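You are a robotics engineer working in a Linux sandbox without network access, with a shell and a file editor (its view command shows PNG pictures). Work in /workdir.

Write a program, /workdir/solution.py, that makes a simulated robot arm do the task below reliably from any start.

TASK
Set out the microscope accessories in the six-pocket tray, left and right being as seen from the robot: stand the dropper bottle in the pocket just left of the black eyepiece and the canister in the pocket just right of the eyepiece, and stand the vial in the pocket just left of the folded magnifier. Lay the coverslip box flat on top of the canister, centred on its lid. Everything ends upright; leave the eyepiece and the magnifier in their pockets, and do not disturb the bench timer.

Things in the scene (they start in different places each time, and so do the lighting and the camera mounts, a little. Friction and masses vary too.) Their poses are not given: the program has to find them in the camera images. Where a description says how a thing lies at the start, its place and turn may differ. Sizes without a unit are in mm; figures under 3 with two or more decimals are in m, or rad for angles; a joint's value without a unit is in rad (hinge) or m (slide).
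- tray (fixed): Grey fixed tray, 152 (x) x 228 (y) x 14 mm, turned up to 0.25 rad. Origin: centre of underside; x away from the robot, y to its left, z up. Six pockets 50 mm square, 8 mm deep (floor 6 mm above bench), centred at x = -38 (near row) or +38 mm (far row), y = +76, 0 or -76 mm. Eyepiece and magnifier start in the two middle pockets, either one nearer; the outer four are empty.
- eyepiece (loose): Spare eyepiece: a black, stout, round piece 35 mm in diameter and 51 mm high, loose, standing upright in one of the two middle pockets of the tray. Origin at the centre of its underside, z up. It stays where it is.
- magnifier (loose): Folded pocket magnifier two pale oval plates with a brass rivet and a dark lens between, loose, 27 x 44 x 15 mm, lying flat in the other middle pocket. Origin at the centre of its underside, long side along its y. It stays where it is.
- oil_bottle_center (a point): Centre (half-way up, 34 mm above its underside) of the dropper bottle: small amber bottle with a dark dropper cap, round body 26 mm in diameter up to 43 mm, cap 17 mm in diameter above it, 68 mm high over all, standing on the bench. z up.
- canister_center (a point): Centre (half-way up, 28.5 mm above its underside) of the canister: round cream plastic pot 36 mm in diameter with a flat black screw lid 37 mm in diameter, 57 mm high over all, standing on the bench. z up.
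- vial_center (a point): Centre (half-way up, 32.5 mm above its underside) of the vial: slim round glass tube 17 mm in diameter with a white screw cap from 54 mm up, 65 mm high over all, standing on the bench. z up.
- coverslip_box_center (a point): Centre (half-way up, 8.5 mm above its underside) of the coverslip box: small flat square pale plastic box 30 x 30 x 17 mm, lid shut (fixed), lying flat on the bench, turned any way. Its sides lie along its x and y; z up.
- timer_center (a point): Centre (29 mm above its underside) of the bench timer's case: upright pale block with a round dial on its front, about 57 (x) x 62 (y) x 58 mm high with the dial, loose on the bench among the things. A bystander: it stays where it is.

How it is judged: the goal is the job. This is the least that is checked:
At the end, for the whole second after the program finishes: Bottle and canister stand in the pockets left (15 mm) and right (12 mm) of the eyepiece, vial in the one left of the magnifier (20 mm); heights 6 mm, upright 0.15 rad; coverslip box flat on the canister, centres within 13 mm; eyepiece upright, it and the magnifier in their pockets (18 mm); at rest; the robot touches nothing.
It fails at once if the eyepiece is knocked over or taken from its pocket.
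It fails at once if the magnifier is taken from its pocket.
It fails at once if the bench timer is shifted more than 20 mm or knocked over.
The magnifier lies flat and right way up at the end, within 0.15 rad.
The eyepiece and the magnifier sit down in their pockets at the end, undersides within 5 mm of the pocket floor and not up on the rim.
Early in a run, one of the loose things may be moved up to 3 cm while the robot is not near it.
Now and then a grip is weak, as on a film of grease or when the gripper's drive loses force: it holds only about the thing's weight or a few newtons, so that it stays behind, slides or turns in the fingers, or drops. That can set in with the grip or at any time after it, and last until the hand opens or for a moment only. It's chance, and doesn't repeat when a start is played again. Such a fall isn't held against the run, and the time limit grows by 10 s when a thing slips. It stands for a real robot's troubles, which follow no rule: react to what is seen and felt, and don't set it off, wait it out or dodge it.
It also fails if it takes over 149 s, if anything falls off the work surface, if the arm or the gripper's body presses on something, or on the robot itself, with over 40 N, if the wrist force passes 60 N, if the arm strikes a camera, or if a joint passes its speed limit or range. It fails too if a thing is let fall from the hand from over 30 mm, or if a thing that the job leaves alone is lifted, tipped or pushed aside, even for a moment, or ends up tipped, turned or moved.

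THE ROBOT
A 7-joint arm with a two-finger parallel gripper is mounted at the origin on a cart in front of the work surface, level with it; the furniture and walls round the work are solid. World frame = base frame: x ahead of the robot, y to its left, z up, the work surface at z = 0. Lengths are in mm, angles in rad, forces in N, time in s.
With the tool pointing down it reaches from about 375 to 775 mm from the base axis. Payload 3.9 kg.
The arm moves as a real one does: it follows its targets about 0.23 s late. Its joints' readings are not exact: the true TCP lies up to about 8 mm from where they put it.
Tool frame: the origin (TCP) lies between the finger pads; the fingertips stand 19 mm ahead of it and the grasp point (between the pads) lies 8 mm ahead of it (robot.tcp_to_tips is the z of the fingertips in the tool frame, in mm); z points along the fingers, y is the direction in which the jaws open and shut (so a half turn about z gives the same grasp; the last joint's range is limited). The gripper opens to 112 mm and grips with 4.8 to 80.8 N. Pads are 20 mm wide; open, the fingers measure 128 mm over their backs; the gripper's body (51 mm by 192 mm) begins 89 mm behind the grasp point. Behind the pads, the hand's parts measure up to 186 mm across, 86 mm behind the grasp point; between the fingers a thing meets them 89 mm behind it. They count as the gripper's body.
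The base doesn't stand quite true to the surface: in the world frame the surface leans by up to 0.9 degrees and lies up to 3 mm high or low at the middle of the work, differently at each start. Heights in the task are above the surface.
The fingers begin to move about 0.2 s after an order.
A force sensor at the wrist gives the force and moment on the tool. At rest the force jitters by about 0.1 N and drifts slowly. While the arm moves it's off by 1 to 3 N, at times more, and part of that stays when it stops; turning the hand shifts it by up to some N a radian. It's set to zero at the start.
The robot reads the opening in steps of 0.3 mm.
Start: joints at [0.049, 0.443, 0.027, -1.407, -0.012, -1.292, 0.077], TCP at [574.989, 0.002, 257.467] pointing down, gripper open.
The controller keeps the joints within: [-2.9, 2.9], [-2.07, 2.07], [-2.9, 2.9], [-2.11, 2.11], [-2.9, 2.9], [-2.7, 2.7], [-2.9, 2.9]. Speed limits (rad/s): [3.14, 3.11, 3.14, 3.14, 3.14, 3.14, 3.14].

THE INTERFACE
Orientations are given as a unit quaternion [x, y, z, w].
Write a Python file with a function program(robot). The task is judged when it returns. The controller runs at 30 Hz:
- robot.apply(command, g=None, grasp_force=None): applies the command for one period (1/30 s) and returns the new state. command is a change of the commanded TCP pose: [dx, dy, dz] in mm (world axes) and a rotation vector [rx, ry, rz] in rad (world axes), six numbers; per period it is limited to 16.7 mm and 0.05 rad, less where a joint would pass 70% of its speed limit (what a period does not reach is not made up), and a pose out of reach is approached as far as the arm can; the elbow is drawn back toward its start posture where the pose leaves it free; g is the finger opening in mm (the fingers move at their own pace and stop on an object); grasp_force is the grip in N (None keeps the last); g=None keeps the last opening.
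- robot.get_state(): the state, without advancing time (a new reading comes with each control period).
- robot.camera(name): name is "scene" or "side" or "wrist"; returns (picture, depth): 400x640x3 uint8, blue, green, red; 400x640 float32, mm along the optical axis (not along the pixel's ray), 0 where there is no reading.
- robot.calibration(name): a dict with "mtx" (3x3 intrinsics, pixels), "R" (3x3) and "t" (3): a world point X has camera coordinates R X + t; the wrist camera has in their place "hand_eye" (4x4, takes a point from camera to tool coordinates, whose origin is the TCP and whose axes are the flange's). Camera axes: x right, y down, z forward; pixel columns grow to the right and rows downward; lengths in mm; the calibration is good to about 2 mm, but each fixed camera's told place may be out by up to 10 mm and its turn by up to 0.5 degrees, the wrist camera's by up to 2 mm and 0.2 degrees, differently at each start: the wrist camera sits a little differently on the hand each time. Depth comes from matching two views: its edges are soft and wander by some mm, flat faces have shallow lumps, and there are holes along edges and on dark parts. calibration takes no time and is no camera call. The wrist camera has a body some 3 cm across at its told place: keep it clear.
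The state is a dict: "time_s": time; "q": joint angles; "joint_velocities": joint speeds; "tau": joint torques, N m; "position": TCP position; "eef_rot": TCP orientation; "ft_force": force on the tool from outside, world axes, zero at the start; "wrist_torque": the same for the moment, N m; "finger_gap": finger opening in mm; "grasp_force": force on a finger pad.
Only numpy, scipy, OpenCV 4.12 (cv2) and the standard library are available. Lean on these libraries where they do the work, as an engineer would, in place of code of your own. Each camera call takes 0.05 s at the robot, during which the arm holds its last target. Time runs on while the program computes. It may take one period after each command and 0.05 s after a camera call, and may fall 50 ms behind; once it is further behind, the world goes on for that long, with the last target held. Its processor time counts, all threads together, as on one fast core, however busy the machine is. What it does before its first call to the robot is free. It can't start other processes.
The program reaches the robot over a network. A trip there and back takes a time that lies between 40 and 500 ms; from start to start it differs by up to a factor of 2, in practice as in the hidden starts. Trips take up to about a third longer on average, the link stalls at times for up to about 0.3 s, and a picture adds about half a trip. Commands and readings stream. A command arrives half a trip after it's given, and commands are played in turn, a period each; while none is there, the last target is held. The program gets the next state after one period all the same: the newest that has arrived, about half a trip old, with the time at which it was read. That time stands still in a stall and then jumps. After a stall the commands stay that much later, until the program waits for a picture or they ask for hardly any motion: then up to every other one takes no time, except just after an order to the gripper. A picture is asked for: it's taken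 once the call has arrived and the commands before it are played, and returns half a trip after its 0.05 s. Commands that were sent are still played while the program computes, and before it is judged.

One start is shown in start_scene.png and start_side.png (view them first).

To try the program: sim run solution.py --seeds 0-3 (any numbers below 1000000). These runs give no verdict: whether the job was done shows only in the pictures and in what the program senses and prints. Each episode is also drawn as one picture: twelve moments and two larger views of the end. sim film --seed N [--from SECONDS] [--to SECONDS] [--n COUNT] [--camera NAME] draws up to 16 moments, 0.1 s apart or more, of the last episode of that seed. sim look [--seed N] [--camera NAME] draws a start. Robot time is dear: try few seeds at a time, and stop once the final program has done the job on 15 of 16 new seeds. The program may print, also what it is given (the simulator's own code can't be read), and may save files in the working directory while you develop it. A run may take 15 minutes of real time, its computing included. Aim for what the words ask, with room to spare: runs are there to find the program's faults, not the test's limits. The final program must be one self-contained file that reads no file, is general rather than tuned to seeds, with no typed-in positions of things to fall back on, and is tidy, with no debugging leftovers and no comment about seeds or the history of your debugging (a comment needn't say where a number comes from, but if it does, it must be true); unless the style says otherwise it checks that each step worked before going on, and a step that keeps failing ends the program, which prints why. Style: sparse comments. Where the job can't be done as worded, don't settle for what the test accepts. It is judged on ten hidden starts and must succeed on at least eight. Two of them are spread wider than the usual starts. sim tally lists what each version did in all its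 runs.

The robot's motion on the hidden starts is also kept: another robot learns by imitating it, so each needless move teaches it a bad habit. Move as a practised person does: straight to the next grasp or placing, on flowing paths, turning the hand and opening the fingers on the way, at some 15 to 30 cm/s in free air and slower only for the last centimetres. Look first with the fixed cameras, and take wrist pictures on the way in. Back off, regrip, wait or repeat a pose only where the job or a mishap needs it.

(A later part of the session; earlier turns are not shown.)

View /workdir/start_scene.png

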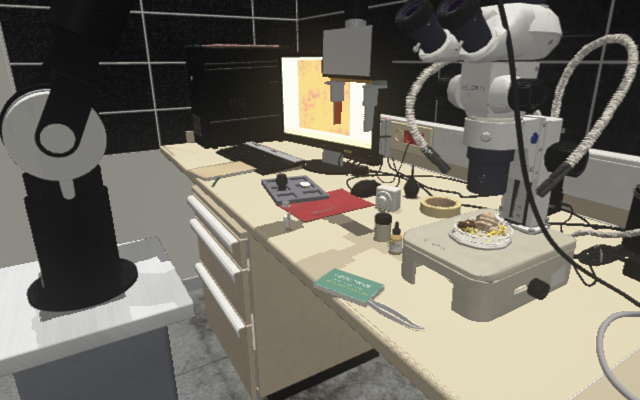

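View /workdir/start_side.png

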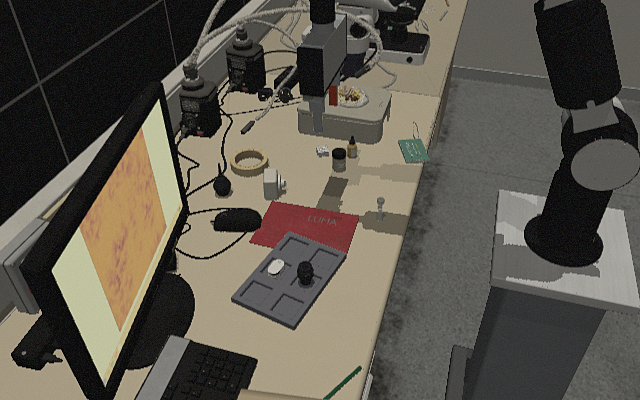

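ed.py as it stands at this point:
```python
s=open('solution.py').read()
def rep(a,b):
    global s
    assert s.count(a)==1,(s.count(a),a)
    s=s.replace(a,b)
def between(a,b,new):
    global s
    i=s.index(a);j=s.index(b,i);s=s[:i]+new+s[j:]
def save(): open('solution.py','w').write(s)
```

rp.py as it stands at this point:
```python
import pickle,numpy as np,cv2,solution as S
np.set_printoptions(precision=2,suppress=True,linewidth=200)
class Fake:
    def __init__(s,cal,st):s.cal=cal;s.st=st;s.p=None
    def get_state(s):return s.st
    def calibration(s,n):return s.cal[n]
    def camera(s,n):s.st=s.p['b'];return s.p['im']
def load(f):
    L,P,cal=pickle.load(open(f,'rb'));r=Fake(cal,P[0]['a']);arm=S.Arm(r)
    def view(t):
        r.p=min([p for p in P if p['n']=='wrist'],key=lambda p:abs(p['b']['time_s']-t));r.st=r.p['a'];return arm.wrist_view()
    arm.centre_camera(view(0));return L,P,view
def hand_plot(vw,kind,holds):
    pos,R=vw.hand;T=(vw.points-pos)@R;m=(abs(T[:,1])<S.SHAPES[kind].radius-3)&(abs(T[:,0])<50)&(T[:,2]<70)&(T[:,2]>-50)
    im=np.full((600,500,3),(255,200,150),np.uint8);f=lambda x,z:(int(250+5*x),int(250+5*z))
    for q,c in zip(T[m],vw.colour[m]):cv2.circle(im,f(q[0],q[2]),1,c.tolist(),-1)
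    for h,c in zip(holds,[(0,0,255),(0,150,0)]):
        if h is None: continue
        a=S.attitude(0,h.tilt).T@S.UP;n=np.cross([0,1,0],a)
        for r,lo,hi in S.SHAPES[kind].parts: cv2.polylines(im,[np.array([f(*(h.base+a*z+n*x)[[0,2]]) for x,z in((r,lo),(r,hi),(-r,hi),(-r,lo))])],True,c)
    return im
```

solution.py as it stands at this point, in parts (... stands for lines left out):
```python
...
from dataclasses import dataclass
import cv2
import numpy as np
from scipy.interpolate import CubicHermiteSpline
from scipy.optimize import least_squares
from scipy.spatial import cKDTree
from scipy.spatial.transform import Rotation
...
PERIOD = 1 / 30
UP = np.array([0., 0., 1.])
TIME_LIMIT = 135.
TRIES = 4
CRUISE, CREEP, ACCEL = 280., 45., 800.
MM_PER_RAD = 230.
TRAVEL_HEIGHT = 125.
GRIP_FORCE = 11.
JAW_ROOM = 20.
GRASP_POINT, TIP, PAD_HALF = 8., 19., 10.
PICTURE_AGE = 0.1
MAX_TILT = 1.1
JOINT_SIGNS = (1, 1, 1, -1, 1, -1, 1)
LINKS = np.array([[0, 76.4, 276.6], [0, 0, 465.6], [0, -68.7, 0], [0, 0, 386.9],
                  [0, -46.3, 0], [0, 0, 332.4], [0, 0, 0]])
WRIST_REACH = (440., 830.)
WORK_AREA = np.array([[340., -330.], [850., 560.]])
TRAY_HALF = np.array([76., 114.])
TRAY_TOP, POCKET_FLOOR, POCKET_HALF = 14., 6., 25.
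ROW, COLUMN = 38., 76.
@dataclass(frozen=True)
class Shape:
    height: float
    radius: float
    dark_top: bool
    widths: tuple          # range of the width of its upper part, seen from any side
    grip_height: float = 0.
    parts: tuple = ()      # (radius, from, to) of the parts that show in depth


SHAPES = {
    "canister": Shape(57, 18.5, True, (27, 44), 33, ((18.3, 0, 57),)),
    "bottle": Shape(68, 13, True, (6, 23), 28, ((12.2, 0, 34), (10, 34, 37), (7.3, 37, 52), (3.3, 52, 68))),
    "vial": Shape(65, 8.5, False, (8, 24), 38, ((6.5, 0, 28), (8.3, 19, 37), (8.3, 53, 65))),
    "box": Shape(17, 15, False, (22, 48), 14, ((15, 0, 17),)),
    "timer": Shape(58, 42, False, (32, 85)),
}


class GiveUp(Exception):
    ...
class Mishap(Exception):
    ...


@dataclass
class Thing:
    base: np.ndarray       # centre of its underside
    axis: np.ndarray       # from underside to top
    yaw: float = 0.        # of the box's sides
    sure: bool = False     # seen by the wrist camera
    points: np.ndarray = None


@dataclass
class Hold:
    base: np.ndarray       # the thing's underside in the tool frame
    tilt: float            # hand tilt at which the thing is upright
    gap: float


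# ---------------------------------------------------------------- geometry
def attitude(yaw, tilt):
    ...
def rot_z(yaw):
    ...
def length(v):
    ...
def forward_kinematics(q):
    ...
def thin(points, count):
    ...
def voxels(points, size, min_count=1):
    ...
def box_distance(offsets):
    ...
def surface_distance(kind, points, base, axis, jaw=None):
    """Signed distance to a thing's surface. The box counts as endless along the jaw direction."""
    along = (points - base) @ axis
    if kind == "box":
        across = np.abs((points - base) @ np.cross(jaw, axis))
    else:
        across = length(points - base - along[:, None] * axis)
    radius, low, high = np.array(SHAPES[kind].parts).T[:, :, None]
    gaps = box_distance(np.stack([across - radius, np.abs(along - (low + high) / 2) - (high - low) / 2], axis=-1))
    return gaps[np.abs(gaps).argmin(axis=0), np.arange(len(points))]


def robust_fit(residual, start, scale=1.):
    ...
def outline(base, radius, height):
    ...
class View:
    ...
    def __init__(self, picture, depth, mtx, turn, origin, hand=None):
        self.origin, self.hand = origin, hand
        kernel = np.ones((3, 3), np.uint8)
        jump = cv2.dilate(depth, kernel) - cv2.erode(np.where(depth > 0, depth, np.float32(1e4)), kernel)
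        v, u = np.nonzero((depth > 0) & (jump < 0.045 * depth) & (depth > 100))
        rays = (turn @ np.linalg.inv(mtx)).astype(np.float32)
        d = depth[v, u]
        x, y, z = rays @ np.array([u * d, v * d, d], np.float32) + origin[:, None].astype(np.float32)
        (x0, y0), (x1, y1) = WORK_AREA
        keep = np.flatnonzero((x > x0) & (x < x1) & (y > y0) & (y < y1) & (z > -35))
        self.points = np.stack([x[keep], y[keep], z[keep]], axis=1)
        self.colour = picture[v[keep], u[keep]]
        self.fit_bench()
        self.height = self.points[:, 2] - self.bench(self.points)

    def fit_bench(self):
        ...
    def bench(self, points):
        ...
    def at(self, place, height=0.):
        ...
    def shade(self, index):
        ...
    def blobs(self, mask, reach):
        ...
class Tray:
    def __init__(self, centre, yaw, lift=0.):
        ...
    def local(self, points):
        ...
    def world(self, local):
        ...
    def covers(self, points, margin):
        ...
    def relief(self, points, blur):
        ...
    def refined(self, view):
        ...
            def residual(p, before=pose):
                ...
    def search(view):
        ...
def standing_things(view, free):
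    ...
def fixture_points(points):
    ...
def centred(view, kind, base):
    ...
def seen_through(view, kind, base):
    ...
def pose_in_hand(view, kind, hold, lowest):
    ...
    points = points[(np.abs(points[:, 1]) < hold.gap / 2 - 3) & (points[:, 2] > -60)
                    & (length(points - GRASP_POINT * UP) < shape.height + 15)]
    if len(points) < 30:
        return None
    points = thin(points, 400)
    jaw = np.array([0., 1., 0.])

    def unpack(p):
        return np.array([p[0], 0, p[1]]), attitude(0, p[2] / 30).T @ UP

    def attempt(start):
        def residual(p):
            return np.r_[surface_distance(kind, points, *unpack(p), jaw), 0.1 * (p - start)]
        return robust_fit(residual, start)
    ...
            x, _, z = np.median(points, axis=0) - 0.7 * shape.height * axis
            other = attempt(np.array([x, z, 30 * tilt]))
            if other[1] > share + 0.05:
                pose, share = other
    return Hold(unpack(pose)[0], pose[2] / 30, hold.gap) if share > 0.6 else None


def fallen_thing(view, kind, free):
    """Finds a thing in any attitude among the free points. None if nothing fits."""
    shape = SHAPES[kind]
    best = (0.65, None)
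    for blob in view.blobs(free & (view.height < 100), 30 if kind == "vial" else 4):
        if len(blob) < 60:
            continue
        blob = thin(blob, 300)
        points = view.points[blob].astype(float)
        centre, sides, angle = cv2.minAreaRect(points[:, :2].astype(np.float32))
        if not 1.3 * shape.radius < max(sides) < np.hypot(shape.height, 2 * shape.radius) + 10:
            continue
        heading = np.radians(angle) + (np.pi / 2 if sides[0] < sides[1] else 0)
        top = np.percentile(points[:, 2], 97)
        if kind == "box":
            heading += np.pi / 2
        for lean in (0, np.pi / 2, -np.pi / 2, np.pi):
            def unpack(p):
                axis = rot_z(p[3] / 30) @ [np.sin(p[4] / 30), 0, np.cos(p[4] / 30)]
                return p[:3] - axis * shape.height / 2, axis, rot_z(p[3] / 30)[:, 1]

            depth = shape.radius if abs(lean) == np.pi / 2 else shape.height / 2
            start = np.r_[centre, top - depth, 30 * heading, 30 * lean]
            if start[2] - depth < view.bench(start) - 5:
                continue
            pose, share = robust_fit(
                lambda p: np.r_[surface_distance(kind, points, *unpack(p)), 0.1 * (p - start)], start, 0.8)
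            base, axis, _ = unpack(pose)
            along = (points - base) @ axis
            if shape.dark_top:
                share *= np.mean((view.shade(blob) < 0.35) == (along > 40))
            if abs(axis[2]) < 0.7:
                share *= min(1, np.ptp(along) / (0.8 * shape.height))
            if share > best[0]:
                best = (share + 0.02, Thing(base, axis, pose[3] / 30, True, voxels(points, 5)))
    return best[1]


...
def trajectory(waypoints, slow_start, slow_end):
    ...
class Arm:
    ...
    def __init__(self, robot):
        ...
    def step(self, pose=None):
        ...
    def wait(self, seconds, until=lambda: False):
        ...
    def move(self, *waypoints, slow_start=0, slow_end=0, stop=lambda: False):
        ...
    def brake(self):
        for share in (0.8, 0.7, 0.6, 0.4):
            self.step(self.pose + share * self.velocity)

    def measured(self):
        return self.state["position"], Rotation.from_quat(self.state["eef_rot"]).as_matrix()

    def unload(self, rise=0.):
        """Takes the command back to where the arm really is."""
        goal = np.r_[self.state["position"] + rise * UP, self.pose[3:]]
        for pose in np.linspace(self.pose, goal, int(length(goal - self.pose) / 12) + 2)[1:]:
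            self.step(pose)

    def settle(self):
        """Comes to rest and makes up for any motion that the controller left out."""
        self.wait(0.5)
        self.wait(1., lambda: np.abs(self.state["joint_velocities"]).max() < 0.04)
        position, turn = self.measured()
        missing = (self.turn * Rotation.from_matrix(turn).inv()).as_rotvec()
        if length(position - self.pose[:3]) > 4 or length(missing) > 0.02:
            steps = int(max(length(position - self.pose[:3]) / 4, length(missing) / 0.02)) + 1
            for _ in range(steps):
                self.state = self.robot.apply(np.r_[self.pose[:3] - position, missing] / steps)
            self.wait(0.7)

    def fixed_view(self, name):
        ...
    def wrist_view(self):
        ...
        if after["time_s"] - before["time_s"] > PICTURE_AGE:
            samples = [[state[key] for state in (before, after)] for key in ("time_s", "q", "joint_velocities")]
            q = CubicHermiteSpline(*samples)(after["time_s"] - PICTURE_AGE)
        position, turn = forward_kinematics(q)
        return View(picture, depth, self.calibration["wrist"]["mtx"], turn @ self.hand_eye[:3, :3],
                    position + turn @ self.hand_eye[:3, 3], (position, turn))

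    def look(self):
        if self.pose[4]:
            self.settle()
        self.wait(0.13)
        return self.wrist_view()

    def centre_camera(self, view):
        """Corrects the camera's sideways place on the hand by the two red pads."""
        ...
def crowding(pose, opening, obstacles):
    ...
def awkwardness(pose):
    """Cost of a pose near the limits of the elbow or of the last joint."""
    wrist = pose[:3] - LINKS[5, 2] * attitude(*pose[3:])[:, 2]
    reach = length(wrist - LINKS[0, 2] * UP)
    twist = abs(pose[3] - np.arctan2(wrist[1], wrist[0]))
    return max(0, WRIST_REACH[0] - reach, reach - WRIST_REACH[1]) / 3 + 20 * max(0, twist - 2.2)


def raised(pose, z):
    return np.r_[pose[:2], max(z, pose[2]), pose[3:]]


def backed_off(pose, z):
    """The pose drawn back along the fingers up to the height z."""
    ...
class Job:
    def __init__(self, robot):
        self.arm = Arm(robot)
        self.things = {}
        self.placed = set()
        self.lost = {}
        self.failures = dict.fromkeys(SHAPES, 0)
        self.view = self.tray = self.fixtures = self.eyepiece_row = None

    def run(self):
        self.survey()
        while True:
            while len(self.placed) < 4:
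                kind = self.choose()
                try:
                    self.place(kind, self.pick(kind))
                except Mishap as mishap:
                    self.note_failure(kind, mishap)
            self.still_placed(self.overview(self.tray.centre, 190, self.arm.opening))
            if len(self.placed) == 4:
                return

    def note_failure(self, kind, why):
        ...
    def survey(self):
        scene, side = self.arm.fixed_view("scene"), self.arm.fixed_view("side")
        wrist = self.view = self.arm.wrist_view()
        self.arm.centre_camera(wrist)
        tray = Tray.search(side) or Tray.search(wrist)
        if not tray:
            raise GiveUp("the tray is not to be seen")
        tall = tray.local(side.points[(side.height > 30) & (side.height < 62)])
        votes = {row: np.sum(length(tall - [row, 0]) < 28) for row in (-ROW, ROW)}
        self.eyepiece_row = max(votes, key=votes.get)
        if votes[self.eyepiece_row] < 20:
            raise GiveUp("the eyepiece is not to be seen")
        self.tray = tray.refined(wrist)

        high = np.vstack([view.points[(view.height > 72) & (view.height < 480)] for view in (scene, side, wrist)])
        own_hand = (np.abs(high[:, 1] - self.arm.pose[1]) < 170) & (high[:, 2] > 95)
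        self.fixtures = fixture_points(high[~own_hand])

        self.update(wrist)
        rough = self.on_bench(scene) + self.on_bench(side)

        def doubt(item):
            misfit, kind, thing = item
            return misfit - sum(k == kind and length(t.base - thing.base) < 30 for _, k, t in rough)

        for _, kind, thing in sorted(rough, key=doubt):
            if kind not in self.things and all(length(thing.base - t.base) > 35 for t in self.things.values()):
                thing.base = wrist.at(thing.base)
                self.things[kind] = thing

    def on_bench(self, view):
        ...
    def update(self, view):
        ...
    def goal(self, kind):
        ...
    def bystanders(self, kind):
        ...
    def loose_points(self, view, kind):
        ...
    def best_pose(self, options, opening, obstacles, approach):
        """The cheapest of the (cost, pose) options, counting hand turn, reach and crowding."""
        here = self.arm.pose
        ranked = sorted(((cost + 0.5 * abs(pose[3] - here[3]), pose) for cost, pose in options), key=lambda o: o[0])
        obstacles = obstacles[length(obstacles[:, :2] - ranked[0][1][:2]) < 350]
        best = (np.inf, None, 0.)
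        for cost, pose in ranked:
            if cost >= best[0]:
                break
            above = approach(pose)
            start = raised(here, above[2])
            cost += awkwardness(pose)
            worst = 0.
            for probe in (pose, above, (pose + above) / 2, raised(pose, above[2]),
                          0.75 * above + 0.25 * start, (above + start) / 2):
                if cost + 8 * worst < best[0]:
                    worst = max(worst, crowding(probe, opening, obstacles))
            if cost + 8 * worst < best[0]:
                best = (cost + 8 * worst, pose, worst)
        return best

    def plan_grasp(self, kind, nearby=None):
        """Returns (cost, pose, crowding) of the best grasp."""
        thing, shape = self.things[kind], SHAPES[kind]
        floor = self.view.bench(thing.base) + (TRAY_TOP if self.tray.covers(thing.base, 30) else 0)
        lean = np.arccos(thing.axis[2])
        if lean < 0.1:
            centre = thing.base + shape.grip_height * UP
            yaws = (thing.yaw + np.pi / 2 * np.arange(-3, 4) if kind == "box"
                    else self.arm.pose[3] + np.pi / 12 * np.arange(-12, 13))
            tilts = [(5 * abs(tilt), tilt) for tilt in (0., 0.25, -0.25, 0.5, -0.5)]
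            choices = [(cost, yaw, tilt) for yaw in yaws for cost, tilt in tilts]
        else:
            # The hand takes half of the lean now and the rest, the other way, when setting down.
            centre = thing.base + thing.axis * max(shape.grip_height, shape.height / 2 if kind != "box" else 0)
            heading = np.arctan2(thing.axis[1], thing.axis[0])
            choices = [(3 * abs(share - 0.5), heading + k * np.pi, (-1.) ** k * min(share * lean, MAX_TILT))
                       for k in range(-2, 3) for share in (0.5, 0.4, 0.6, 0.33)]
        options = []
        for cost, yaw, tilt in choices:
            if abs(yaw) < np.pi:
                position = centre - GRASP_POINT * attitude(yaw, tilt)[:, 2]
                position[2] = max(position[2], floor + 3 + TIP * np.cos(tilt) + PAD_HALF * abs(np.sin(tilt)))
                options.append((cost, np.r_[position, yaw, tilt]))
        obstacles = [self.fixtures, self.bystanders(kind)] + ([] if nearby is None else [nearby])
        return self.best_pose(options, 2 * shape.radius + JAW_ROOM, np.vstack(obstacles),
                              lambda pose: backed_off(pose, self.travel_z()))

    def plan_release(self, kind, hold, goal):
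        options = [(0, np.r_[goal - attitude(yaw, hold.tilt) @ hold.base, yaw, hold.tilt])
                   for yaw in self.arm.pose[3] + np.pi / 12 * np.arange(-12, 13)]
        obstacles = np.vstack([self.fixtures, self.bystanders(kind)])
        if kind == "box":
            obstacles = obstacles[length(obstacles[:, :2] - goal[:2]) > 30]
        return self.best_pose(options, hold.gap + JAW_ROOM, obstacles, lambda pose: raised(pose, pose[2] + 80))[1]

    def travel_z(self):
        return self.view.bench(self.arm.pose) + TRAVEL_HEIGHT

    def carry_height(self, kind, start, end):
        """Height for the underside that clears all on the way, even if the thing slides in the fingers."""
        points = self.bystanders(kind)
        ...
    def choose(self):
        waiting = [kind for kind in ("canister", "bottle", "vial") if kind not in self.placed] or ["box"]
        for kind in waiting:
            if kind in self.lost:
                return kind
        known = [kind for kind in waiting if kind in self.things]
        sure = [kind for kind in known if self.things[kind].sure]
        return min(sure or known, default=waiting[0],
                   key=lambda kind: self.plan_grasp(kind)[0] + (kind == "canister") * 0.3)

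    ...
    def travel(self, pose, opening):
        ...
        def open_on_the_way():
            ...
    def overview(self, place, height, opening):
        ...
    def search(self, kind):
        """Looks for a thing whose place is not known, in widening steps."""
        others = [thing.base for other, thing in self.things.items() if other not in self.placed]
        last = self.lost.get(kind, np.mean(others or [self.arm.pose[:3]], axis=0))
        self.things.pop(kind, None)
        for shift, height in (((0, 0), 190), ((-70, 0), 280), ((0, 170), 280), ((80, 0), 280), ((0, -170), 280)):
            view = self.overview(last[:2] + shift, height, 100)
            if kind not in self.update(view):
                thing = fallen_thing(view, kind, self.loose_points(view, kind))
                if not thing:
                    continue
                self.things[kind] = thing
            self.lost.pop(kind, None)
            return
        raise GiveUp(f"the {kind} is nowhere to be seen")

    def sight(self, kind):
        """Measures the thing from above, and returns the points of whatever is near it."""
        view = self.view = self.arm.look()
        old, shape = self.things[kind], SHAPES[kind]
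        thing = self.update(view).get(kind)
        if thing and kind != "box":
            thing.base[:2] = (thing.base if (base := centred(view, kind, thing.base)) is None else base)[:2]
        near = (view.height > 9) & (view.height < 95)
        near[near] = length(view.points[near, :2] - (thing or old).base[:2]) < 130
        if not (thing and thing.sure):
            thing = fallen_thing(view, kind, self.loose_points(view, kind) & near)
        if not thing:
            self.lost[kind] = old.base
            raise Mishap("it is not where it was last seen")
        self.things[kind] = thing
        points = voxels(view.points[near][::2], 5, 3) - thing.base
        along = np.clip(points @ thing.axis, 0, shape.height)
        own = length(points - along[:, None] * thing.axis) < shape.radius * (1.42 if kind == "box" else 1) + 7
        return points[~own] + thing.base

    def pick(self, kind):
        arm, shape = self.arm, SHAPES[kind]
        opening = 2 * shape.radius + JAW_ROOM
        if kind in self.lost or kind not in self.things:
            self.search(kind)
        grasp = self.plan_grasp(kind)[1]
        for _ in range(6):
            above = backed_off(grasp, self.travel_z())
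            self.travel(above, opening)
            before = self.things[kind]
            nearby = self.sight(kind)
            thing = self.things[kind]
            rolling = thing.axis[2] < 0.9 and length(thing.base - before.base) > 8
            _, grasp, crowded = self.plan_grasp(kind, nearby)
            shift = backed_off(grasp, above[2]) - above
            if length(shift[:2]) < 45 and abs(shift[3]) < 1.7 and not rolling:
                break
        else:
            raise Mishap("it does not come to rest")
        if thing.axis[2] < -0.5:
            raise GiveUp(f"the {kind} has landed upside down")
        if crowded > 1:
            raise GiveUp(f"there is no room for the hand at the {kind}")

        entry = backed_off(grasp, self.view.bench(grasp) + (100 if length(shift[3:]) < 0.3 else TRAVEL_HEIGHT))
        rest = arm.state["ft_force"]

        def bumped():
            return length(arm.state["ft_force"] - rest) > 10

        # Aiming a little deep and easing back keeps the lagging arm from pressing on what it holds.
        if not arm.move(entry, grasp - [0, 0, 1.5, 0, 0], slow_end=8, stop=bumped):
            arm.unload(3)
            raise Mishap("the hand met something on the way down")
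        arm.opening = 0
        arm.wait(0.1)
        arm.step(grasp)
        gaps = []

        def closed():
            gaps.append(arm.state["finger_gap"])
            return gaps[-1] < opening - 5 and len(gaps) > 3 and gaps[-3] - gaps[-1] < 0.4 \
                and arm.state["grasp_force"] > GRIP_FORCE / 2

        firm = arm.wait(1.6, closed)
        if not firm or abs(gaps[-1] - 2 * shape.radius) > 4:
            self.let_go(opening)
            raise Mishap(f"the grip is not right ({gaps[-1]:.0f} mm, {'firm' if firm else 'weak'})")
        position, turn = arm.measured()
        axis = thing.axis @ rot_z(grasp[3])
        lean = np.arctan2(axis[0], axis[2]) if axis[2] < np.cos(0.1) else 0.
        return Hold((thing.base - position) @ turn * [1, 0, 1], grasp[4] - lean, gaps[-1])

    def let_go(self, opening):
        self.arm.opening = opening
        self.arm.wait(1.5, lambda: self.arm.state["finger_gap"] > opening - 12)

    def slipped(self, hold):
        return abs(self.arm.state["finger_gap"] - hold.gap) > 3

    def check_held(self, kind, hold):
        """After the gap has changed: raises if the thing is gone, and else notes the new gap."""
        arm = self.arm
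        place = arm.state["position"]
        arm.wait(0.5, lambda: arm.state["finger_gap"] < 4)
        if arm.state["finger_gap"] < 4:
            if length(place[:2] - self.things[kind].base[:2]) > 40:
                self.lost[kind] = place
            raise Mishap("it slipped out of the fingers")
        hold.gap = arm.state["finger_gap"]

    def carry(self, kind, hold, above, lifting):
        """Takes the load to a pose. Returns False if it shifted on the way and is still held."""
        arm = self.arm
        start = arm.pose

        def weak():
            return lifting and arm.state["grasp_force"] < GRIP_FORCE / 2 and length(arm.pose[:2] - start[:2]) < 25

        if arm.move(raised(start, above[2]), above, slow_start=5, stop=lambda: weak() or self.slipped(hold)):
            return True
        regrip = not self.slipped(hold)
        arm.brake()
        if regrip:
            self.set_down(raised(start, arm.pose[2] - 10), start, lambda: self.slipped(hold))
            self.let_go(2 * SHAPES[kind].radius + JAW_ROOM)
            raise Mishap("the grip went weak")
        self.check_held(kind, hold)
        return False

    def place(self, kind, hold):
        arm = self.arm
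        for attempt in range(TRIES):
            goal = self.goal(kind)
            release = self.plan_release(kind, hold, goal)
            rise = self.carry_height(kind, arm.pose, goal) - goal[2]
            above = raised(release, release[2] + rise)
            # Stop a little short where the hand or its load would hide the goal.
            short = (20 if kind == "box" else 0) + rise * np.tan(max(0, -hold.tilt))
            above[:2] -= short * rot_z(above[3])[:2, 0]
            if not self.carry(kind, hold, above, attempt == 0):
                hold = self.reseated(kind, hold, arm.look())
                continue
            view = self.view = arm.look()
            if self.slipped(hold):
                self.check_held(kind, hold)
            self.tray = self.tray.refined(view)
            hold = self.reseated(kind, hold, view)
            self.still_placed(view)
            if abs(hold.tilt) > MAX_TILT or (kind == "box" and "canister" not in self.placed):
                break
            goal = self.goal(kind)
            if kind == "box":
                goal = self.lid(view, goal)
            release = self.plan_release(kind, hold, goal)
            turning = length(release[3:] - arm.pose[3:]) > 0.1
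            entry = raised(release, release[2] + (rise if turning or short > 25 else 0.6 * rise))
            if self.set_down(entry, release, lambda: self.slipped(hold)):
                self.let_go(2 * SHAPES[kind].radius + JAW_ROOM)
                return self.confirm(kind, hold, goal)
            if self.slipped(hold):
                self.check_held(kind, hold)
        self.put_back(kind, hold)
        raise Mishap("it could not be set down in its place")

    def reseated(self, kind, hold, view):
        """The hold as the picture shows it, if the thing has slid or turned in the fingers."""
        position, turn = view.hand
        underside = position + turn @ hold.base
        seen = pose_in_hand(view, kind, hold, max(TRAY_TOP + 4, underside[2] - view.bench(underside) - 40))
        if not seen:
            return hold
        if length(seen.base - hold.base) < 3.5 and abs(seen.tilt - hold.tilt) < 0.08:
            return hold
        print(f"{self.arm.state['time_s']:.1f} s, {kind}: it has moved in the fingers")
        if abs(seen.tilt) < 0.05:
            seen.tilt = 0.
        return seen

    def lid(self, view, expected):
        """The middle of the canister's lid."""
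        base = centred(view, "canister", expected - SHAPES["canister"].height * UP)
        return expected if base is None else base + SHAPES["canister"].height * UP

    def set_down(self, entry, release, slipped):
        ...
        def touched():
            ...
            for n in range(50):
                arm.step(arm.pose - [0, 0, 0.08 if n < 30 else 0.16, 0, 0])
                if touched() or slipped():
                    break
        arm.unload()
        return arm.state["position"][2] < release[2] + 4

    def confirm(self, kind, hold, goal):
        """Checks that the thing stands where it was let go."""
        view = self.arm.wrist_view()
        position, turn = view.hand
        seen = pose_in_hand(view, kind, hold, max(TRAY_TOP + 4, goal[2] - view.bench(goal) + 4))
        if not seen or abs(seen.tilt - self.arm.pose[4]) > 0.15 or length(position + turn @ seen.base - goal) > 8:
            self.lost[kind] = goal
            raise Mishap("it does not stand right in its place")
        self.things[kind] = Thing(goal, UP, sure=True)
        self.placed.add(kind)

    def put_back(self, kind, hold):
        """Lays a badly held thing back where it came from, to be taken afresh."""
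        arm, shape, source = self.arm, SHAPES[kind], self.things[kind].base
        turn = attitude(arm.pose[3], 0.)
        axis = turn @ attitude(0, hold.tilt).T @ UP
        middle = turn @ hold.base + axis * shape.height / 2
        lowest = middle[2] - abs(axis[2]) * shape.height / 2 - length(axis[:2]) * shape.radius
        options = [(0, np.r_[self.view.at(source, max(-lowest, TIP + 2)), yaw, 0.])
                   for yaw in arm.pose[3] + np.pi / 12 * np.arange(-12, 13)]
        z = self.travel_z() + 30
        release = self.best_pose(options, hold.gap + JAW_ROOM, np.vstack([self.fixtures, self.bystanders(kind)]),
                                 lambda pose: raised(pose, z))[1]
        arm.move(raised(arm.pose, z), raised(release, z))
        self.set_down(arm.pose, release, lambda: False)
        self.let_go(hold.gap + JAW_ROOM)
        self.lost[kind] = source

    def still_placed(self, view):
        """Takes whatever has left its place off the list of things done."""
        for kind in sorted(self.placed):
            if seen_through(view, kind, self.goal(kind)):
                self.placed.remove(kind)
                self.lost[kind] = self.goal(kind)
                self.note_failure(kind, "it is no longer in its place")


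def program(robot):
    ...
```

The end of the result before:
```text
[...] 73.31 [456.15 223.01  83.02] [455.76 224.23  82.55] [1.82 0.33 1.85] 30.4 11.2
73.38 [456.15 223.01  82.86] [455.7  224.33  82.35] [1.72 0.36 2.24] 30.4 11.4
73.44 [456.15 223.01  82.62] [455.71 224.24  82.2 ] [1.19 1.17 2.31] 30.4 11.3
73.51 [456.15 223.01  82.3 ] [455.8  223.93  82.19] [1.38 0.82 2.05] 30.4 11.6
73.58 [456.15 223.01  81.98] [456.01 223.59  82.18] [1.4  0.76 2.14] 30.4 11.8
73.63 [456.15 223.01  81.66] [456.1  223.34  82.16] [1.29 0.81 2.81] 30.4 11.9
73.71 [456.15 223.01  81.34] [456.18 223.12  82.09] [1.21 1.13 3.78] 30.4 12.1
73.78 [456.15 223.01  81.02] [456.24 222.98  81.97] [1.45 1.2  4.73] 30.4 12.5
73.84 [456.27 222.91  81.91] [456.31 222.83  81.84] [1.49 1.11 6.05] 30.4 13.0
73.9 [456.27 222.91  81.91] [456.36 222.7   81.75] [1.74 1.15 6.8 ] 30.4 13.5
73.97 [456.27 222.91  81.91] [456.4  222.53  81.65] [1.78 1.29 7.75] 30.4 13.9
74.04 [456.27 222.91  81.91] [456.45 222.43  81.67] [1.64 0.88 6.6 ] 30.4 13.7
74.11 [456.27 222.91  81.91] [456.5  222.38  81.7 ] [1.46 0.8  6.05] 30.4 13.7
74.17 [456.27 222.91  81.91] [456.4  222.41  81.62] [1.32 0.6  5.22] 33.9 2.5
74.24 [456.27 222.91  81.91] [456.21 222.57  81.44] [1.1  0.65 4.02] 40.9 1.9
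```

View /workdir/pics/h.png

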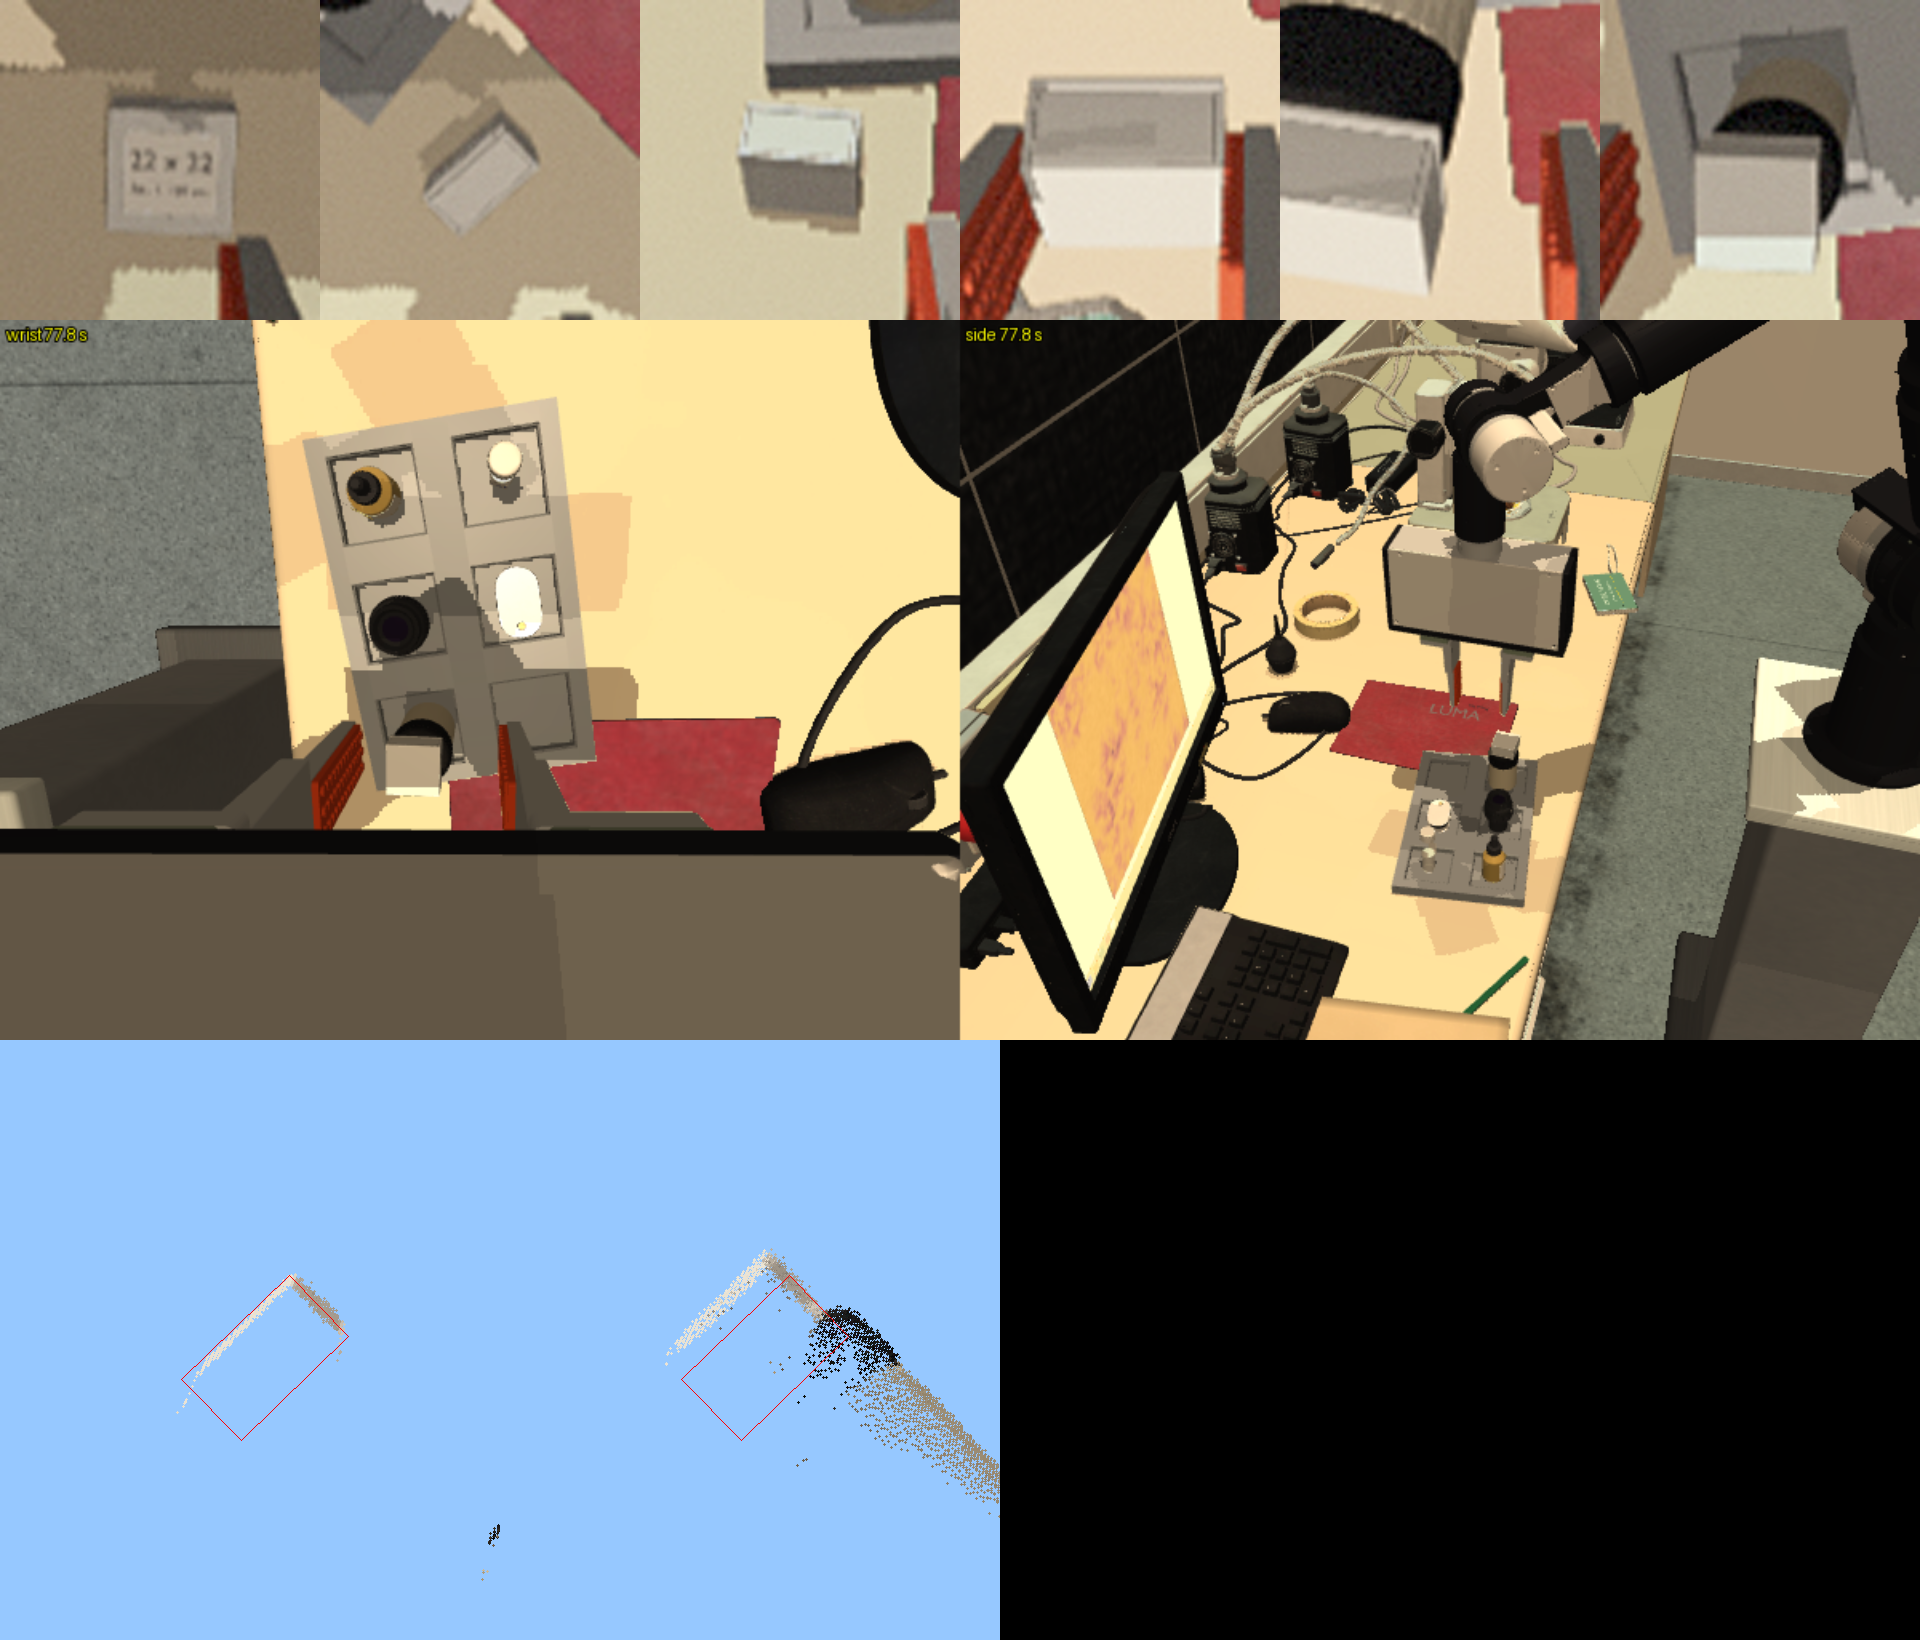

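```bash
cd /workdir; python3 - <<'E'
from ed import *
rep("""    sure: bool = False     # seen by the wrist camera
    points: np.ndarray = None
""","""    sure: bool = False     # seen by the wrist camera
    points: np.ndarray = None

    def flip(self, height):
        self.base, self.axis = self.base + height * self.axis, -self.axis
""")
rep("        self.colour = picture[v[keep], u[keep]]\n","        self.picture, self.pixels = picture, (v[keep], u[keep])\n        self.colour = picture[self.pixels]\n")
rep('''def fallen_thing(''','''def label_side(view, box):
    """+1 if the box's printed lid is at the end its axis points to, -1 if it is at the other."""
    half = SHAPES["box"].height / 2
    middle = box.base + half * box.axis
    side = np.sign((view.origin - middle) @ box.axis)
    face = length(view.points - (middle + side * half * box.axis)) < 8
    grey = cv2.cvtColor(view.picture, cv2.COLOR_BGR2GRAY)
    ink = 1 - grey / np.maximum(cv2.morphologyEx(grey, cv2.MORPH_CLOSE, np.ones((5, 5), np.uint8)), 1)
    return side if np.sum(ink[view.pixels][face] > 0.18) > 0.05 * face.sum() else -side


def fallen_thing(''')
between("        heading = np.radians(angle) + (np.pi / 2 if sides[0]","            def unpack(p):\n                axis = rot_z",'''        heading = np.radians(angle) + (np.pi / 2 if (sides[0] < sides[1]) != (kind == "box") else 0)
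        top = np.percentile(points[:, 2], 97)
        shade = view.shade(blob)
        dark = shade < min(0.47, np.percentile(shade, 5) + 0.15)
        last = (np.pi / 2, 0) if kind == "box" else (0, np.pi)
        for swing, lean in ((0, 0), (0, np.pi / 2), (0, -np.pi / 2), last):
''')
rep("30 * heading, 30 * lean]","30 * (heading + swing), 30 * lean]")
rep("np.mean((view.shade(blob) < 0.35) == (along > 40))","np.mean(dark == (along > 41))")
between("    def unload(","    def settle(",'''    def unload(self, rise=0.):
        """Takes the commanded height back to where the arm really is."""
        goal = raised(self.pose, self.state["position"][2] + rise)
        for pose in np.linspace(self.pose, goal, int(length(goal - self.pose) / 12) + 2)[1:]:
            self.step(pose)

''')
rep("""    def look(self):
        if self.pose[4]:
""","""    def look(self, at_rest=False):
        if at_rest or abs(self.pose[4]) > 0.55:
""")
rep('''def raised(pose, z):''','''def fingertip_drop(tilt):
    """How far the lowest corner of the fingertips is below the TCP."""
    return TIP * np.cos(tilt) + PAD_HALF * abs(np.sin(tilt))


def raised(pose, z):''')
rep("""        self.lost = {}
""","""        self.lost = {}         # where things that are to be searched for were last known
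        self.box_tumbled = False
""")
rep("self.view = self.tray = self.fixtures = self.eyepiece_row = None","self.view = self.tray = self.fixtures = self.eyepiece_row = self.start_places = None")
rep("""                    self.place(kind, self.pick(kind))
""","""                    if kind in self.lost or kind not in self.things:
                        self.search(kind)
                    if kind not in self.placed:
                        self.place(kind, self.pick(kind))
""")
rep("""        if kind in self.lost or kind not in self.things:
            self.search(kind)
        grasp =""","        grasp =")
between("        tall = tray.local(side","        high = np.vstack",'''        self.tray = tray.refined(wrist)
        tall = np.vstack([frame.local(view.points[(view.height > 30) & (view.height < 62)])
                          for frame, view in ((tray, side), (self.tray, wrist))])
        votes = {row: np.sum(length(tall - [row, 0]) < 28) for row in (-ROW, ROW)}
        self.eyepiece_row = max(votes, key=votes.get)
        if votes[self.eyepiece_row] < 20:
            raise GiveUp("the eyepiece is not to be seen")

''')
rep("""                self.things[kind] = thing

    def on_bench""","""                self.things[kind] = thing
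        self.start_places = np.array([thing.base for thing in self.things.values()])

    def on_bench""")
between("            start = raised(here, above[2])\n","    def plan_release(",'''            start = raised(here, above[2])
            probes = [pose, above, (pose + above) / 2, raised(pose, above[2]),
                      *np.linspace(above, start, 5)[1:-1]]
            cost += max(map(awkwardness, probes))
            worst = 0.
            for probe in probes:
                if cost + 8 * worst < best[0]:
                    worst = max(worst, crowding(probe, opening, obstacles))
            if cost + 8 * worst < best[0]:
                best = (cost + 8 * worst, pose, worst)
        return best

    def any_yaw(self):
        return self.arm.pose[3] + np.pi / 12 * np.arange(-12, 13)

    def plan_grasp(self, kind, nearby=()):
        """Returns (cost, pose, crowding) of the best grasp."""
        thing, shape = self.things[kind], SHAPES[kind]
        opening = 2 * shape.radius + JAW_ROOM
        lean = np.arccos(thing.axis[2])
        if lean < 0.1 or lean > 2.6:
            upright = lean < 0.1
            centre = thing.base + (shape.grip_height - (0 if upright else shape.height)) * UP
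            yaws = thing.yaw + np.pi / 2 * np.arange(-4, 5) if kind == "box" else self.any_yaw()
            tilts = (0., 0.25, -0.25, 0.5, -0.5) if upright else (np.pi / 4, -np.pi / 4)
            choices = [(5 * abs(tilt), yaw, tilt) for yaw in yaws for tilt in tilts]
        else:
            # The hand takes about half of the lean now and the rest, the other way, when setting down.
            centre = thing.base + thing.axis * (shape.grip_height + 4 * np.sin(lean))
            heading = np.arctan2(thing.axis[1], thing.axis[0])
            choices = [(6 * abs(share - 0.5), heading + k * np.pi, (-1.) ** k * min(share * lean, MAX_TILT))
                       for k in range(-2, 3) for share in (0.5, 0.42, 0.58, 0.34)]
        tips = np.array([[x, side * y, 0] for x in (-15, 0, 15) for side in (1, -1)
                         for y in (shape.radius, opening / 2 + 10)])
        beside_tray = self.tray.covers(centre, 70)
        options = []
        for cost, yaw, tilt in choices:
            if abs(yaw) < np.pi:
                turn = attitude(yaw, tilt)
                pose = np.r_[centre - GRASP_POINT * turn[:, 2], yaw, tilt]
                over_tray = beside_tray and self.tray.covers(centre + tips @ turn.T, 3).any()
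                floor = self.view.bench(centre) + TRAY_TOP * over_tray
                options.append((cost + 3 * over_tray, raised(pose, floor + 3 + fingertip_drop(tilt))))
        return self.best_pose(options, opening, np.vstack([self.fixtures, self.bystanders(kind), *nearby]),
                              lambda pose: backed_off(pose, self.travel_z()))

''')
between("    def plan_release(","    def travel_z(",'''    def plan_release(self, kind, held, goal, tilt):
        """The best pose that brings the point held, in the tool frame, to the goal."""
        options = [(0, np.r_[goal - attitude(yaw, tilt) @ held, yaw, tilt]) for yaw in self.any_yaw()]
        obstacles = np.vstack([self.fixtures, self.bystanders(kind)])
        obstacles = obstacles[length(obstacles[:, :2] - goal[:2]) > 30]
        return self.best_pose(options, 2 * SHAPES[kind].radius + JAW_ROOM, obstacles,
                              lambda pose: raised(pose, pose[2] + 80))[1]

''')
rep("""            if kind in self.lost:
                return kind""","""            if self.failures[kind]:
                return kind""")
rep("""            self.lost.pop(kind, None)
            return
""","""            thing = self.things[kind]
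            self.box_tumbled |= kind == "box" and kind in self.lost
            self.lost.pop(kind, None)
            if kind != "box" and thing.axis[2] > 0.99 and length(thing.base - self.goal(kind)) < 6:
                self.placed.add(kind)
            return
""")
rep("""        view = self.view = self.arm.look()
        old, shape""","""        view = self.view = self.arm.look(at_rest=self.failures[kind] > 0)
        old, shape""")
rep("""            thing.base[:2] = (thing.base if (base := centred(view, kind, thing.base)) is None else base)[:2]
""","""            base = centred(view, kind, thing.base)
            if base is not None:
                thing.base = view.at(base)
""")
rep("""        self.things[kind] = thing
        points = voxels(view.points[near][::2], 5, 3) - thing.base
""","""        if kind == "box":
            side = label_side(view, thing) if self.box_tumbled else thing.axis @ old.axis
            self.box_tumbled = False
            if side < -0.5:
                thing.flip(shape.height)
        self.things[kind] = thing
        near[near] = (view.height[near] > TRAY_TOP + 3) | ~self.tray.covers(view.points[near], 5)
        points = voxels(view.points[near][::2], 5, 3) - thing.base
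""")
rep("self.plan_grasp(kind, nearby)","self.plan_grasp(kind, [nearby])")
between("        if thing.axis[2] < -0.5:","        rest = arm.state",'''        if crowded > 1.3:
            raise GiveUp(f"there is no room for the hand at the {kind}")

        height = min(TRAVEL_HEIGHT, 100 + 0.5 * length(shift[:2]) + 80 * length(shift[3:]))
        entry = backed_off(grasp, self.view.bench(grasp) + height)
''')
rep("""        return Hold((thing.base - position) @ turn * [1, 0, 1], grasp[4] - lean, gaps[-1])
""","""        tilt = (grasp[4] - lean + np.pi) % (2 * np.pi) - np.pi if lean else grasp[4]
        return Hold((thing.base - position) @ turn * [1, 0, 1], tilt, gaps[-1])
""")
rep("""            if length(place[:2] - self.things[kind].base[:2]) > 40:
                self.lost[kind] = place
""","""            self.box_tumbled |= kind == "box"
            if length(place[:2] - self.things[kind].base[:2]) > 40:
                self.lost[kind] = place
""")
between("    def place(self, kind, hold):","    def lid(",'''    def place(self, kind, hold):
        arm = self.arm
        for attempt in range(TRIES):
            if abs(hold.tilt) > MAX_TILT:
                self.put_down(kind, hold, hold.tilt - np.sign(hold.tilt) * np.pi / 2)
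                raise Mishap("it had to be laid on its side to be taken afresh")
            if kind == "box" and "canister" not in self.placed:
                break
            goal = self.goal(kind)
            release = self.plan_release(kind, hold.base, goal, hold.tilt)
            rise = self.carry_height(kind, arm.pose, goal) - goal[2]
            above = raised(release, release[2] + rise)
            # Stop a little short where the hand or its load would hide the goal.
            short = (20 if kind == "box" else 0) + rise * np.tan(max(0, -hold.tilt))
            above[:2] -= short * rot_z(above[3])[:2, 0]
            arrived = self.carry(kind, hold, above, attempt == 0)
            view = self.view = arm.look(at_rest=attempt > 0)
            if self.slipped(hold):
                self.check_held(kind, hold)
            hold = self.reseated(kind, hold, view)
            if not arrived or abs(hold.tilt - above[4]) > 0.2:
                continue
            self.tray = self.tray.refined(view)
            if not self.still_placed(view) and kind == "box":
                continue
            goal = self.lid(view) if kind == "box" else self.goal(kind)
            release = np.r_[goal - attitude(above[3], hold.tilt) @ hold.base, above[3], hold.tilt]
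            entry = raised(release, release[2] + (rise if length(release[:2] - above[:2]) > 28 else 0.6 * rise))
            if self.set_down(entry, release, hold):
                self.let_go(kind)
                return self.confirm(kind, hold, goal)
            if self.slipped(hold):
                self.check_held(kind, hold)
        self.put_down(kind, hold, np.clip(hold.tilt, -MAX_TILT, MAX_TILT))
        raise Mishap("it could not be set down in its place")

    def reseated(self, kind, hold, view):
        """The hold as the picture shows it, if the thing has slid or turned in the fingers."""
        position, turn = view.hand
        underside = position + turn @ hold.base
        seen = pose_in_hand(view, kind, hold, max(TRAY_TOP + 4, underside[2] - view.bench(underside) - 40))
        if not seen:
            return hold
        if abs(seen.tilt - hold.tilt) < 0.07:
            return Hold(seen.base, hold.tilt, hold.gap) if length(seen.base - hold.base) > 2 else hold
        print(f"{self.arm.state['time_s']:.1f} s, {kind}: it has turned in the fingers")
        return seen

''')
between("    def lid(","    def confirm(",'''    def lid(self, view):
        """The middle of the canister's lid."""
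        base = centred(view, "canister", self.goal("canister"))
        return self.goal("box") if base is None else base + SHAPES["canister"].height * UP

    def set_down(self, entry, release, hold):
        """Lowers the load until it is borne. Returns False if it stopped in the wrong place."""
        arm = self.arm
        forces = []

        def stop():
            forces.append(arm.state["ft_force"][2])
            touched = forces[-1] - np.median(forces[-25:]) > (6 if arm.pose[2] > release[2] + 1 else 3)
            return touched or self.slipped(hold)

        if arm.move(entry, raised(release, release[2] + 0.3), slow_end=10, stop=stop):
            for n in range(40):
                arm.step(arm.pose - [0, 0, 0.08 if n < 30 else 0.16, 0, 0])
                if stop():
                    break
        arm.unload()
        error = arm.state["position"] - release[:3]
        return error[2] < 4 and length(error[:2]) < 5

''')
between("    def put_back(","    def still_placed(",'''    def put_down(self, kind, hold, tilt):
        """Puts the load on the freest of the spots among the things' start places."""
        arm, shape = self.arm, SHAPES[kind]
        spots = (self.start_places[:, None] + self.start_places).reshape(-1, 3) / 2
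        room = cKDTree(np.vstack([self.fixtures, self.bystanders(kind)])[:, :2]).query(spots[:, :2])[0]
        spot = spots[np.argmax(room - 200 * self.tray.covers(spots, 60) - 0.2 * np.abs(length(spots) - 580))]
        middle = hold.base + attitude(0, hold.tilt).T @ UP * shape.height / 2
        lean = tilt - hold.tilt
        height = abs(np.cos(lean)) * shape.height / 2 + abs(np.sin(lean)) * shape.radius
        release = self.plan_release(kind, middle, self.view.at(spot, height), tilt)
        release = raised(release, self.view.bench(spot) + 2 + fingertip_drop(tilt))
        z = self.travel_z() + 30
        arm.move(raised(arm.pose, z), raised(release, z), slow_start=5)
        self.set_down(arm.pose, release, hold)
        self.let_go(kind)
        self.lost[kind] = spot

''')
rep('''        """Takes whatever has left its place off the list of things done."""
        for kind in sorted(self.placed):
            if seen_through(view, kind, self.goal(kind)):
                self.placed.remove(kind)
                self.lost[kind] = self.goal(kind)
                self.note_failure(kind, "it is no longer in its place")
''','''        """Takes whatever has left its place off the list of things done. True if nothing has."""
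        gone = [kind for kind in sorted(self.placed) if seen_through(view, kind, self.goal(kind))]
        for kind in gone:
            self.placed.remove(kind)
            self.lost[kind] = self.goal(kind)
            self.note_failure(kind, "it is no longer in its place")
        return not gone
''')
rep("""            self.still_placed(self.overview(self.tray.centre, 190, self.arm.opening))
            if len(self.placed) == 4:
""","""            if self.still_placed(self.overview(self.tray.centre, 190, self.arm.opening)):
""")
rep("""    def let_go(self, opening):
        self.arm.opening = opening
""","""    def let_go(self, kind):
        opening = self.arm.opening = SHAPES[kind].opening
""")
rep("self.let_go(opening)","self.let_go(kind)")
rep("""start, lambda: self.slipped(hold))
            self.let_go(2 * SHAPES[kind].radius + JAW_ROOM)""","""start, hold)
            self.let_go(kind)""")
rep("""    parts: tuple = ()      # (radius, from, to) of the parts that show in depth
""","""    parts: tuple = ()      # (radius, from, to) of the parts that show in depth

    @property
    def opening(self):
        return 2 * self.radius + JAW_ROOM
""")
import ed
ed.s=ed.s.replace("2 * SHAPES[kind].radius + JAW_ROOM","SHAPES[kind].opening").replace("opening = 2 * shape.radius + JAW_ROOM","opening = shape.opening")
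save()
E
python3 - <<'E'
from rp import *
import glob
# label check on all recorded box looks, and fallen-canister direction
def ink(view,box):
    mid=box.base+8.5*box.axis;side=np.sign((view.origin-mid)@box.axis);face=S.length(view.points-(mid+side*8.5*box.axis))<8
    g=cv2.cvtColor(view.picture,6);i=1-g/np.maximum(cv2.morphologyEx(g,cv2.MORPH_CLOSE,np.ones((5,5),np.uint8)),1);i=i[view.pixels][face]
    return face.sum(),[round(float(np.mean(i>t)),2) for t in(.1,.14,.18,.25)]
for f in sorted(glob.glob('d/r_*')):
    L,P,view=load(f)
    for p in P[3:]:
        if abs(p['a']['finger_gap']-50)<1 and p['a']['position'][2]>100:
            vw=view(p['b']['time_s'])
            for m,k,t in S.standing_things(vw,vw.height>9):
                if k=='box' and t.sure:print(f,p['b']['time_s'],ink(vw,t))
L,P,view=load('d/r_484_296.pkl');vw=view(66.9);t=S.fallen_thing(vw,'box',(vw.height>6)&(S.length(vw.points[:,:2]-[443,133])<30));print('blank',t.axis,ink(vw,t))
L,P,view=load('d/r_554_173.pkl')
for t in(39,43.7,47.2,48.8,53.5):
    vw=view(t);r=S.fallen_thing(vw,'canister',(vw.height>6)&(S.length(vw.points[:,:2]-[572,-3])<42));print(t,r and (r.base,r.axis))
E
```

```text
d/r_484_296.pkl 58.975 (np.int64(215), [0.27, 0.2, 0.12, 0.07])
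d/r_490_258.pkl 31.1583 (np.int64(211), [0.24, 0.19, 0.13, 0.05])
d/r_502_251.pkl 29.525 (np.int64(217), [0.29, 0.23, 0.15, 0.07])
d/r_504_265.pkl 30.925 (np.int64(214), [0.23, 0.14, 0.11, 0.05])
d/r_541_287.pkl 33.05 (np.int64(209), [0.33, 0.23, 0.17, 0.09])
d/r_565_332.pkl 32.4333 (np.int64(187), [0.33, 0.25, 0.15, 0.09])
d/r_569_269.pkl 29.55 (np.int64(184), [0.24, 0.19, 0.11, 0.04])
d/r_580_351.pkl 34.8917 (np.int64(206), [0.28, 0.2, 0.13, 0.06])
d/r_594_246.pkl 28.2667 (np.int64(209), [0.35, 0.26, 0.18, 0.11])
blank [ 0.02  1.   -0.02] (np.int64(88), [0.0, 0.0, 0.0, 0.0])
39 (array([565.19,  21.19,  21.97]), array([ 0.27, -0.96,  0.04]))
43.7 (array([564.23,  27.47,  15.62]), array([ 0.26, -0.97,  0.02]))
47.2 (array([568.  ,  20.27,  21.26]), array([ 0.25, -0.97,  0.03]))
48.8 (array([566.62,  25.63,  21.75]), array([ 0.27, -0.96,  0.03]))
53.5 (array([567.85,  20.27,  21.35]), array([ 0.26, -0.96,  0.04]))
```

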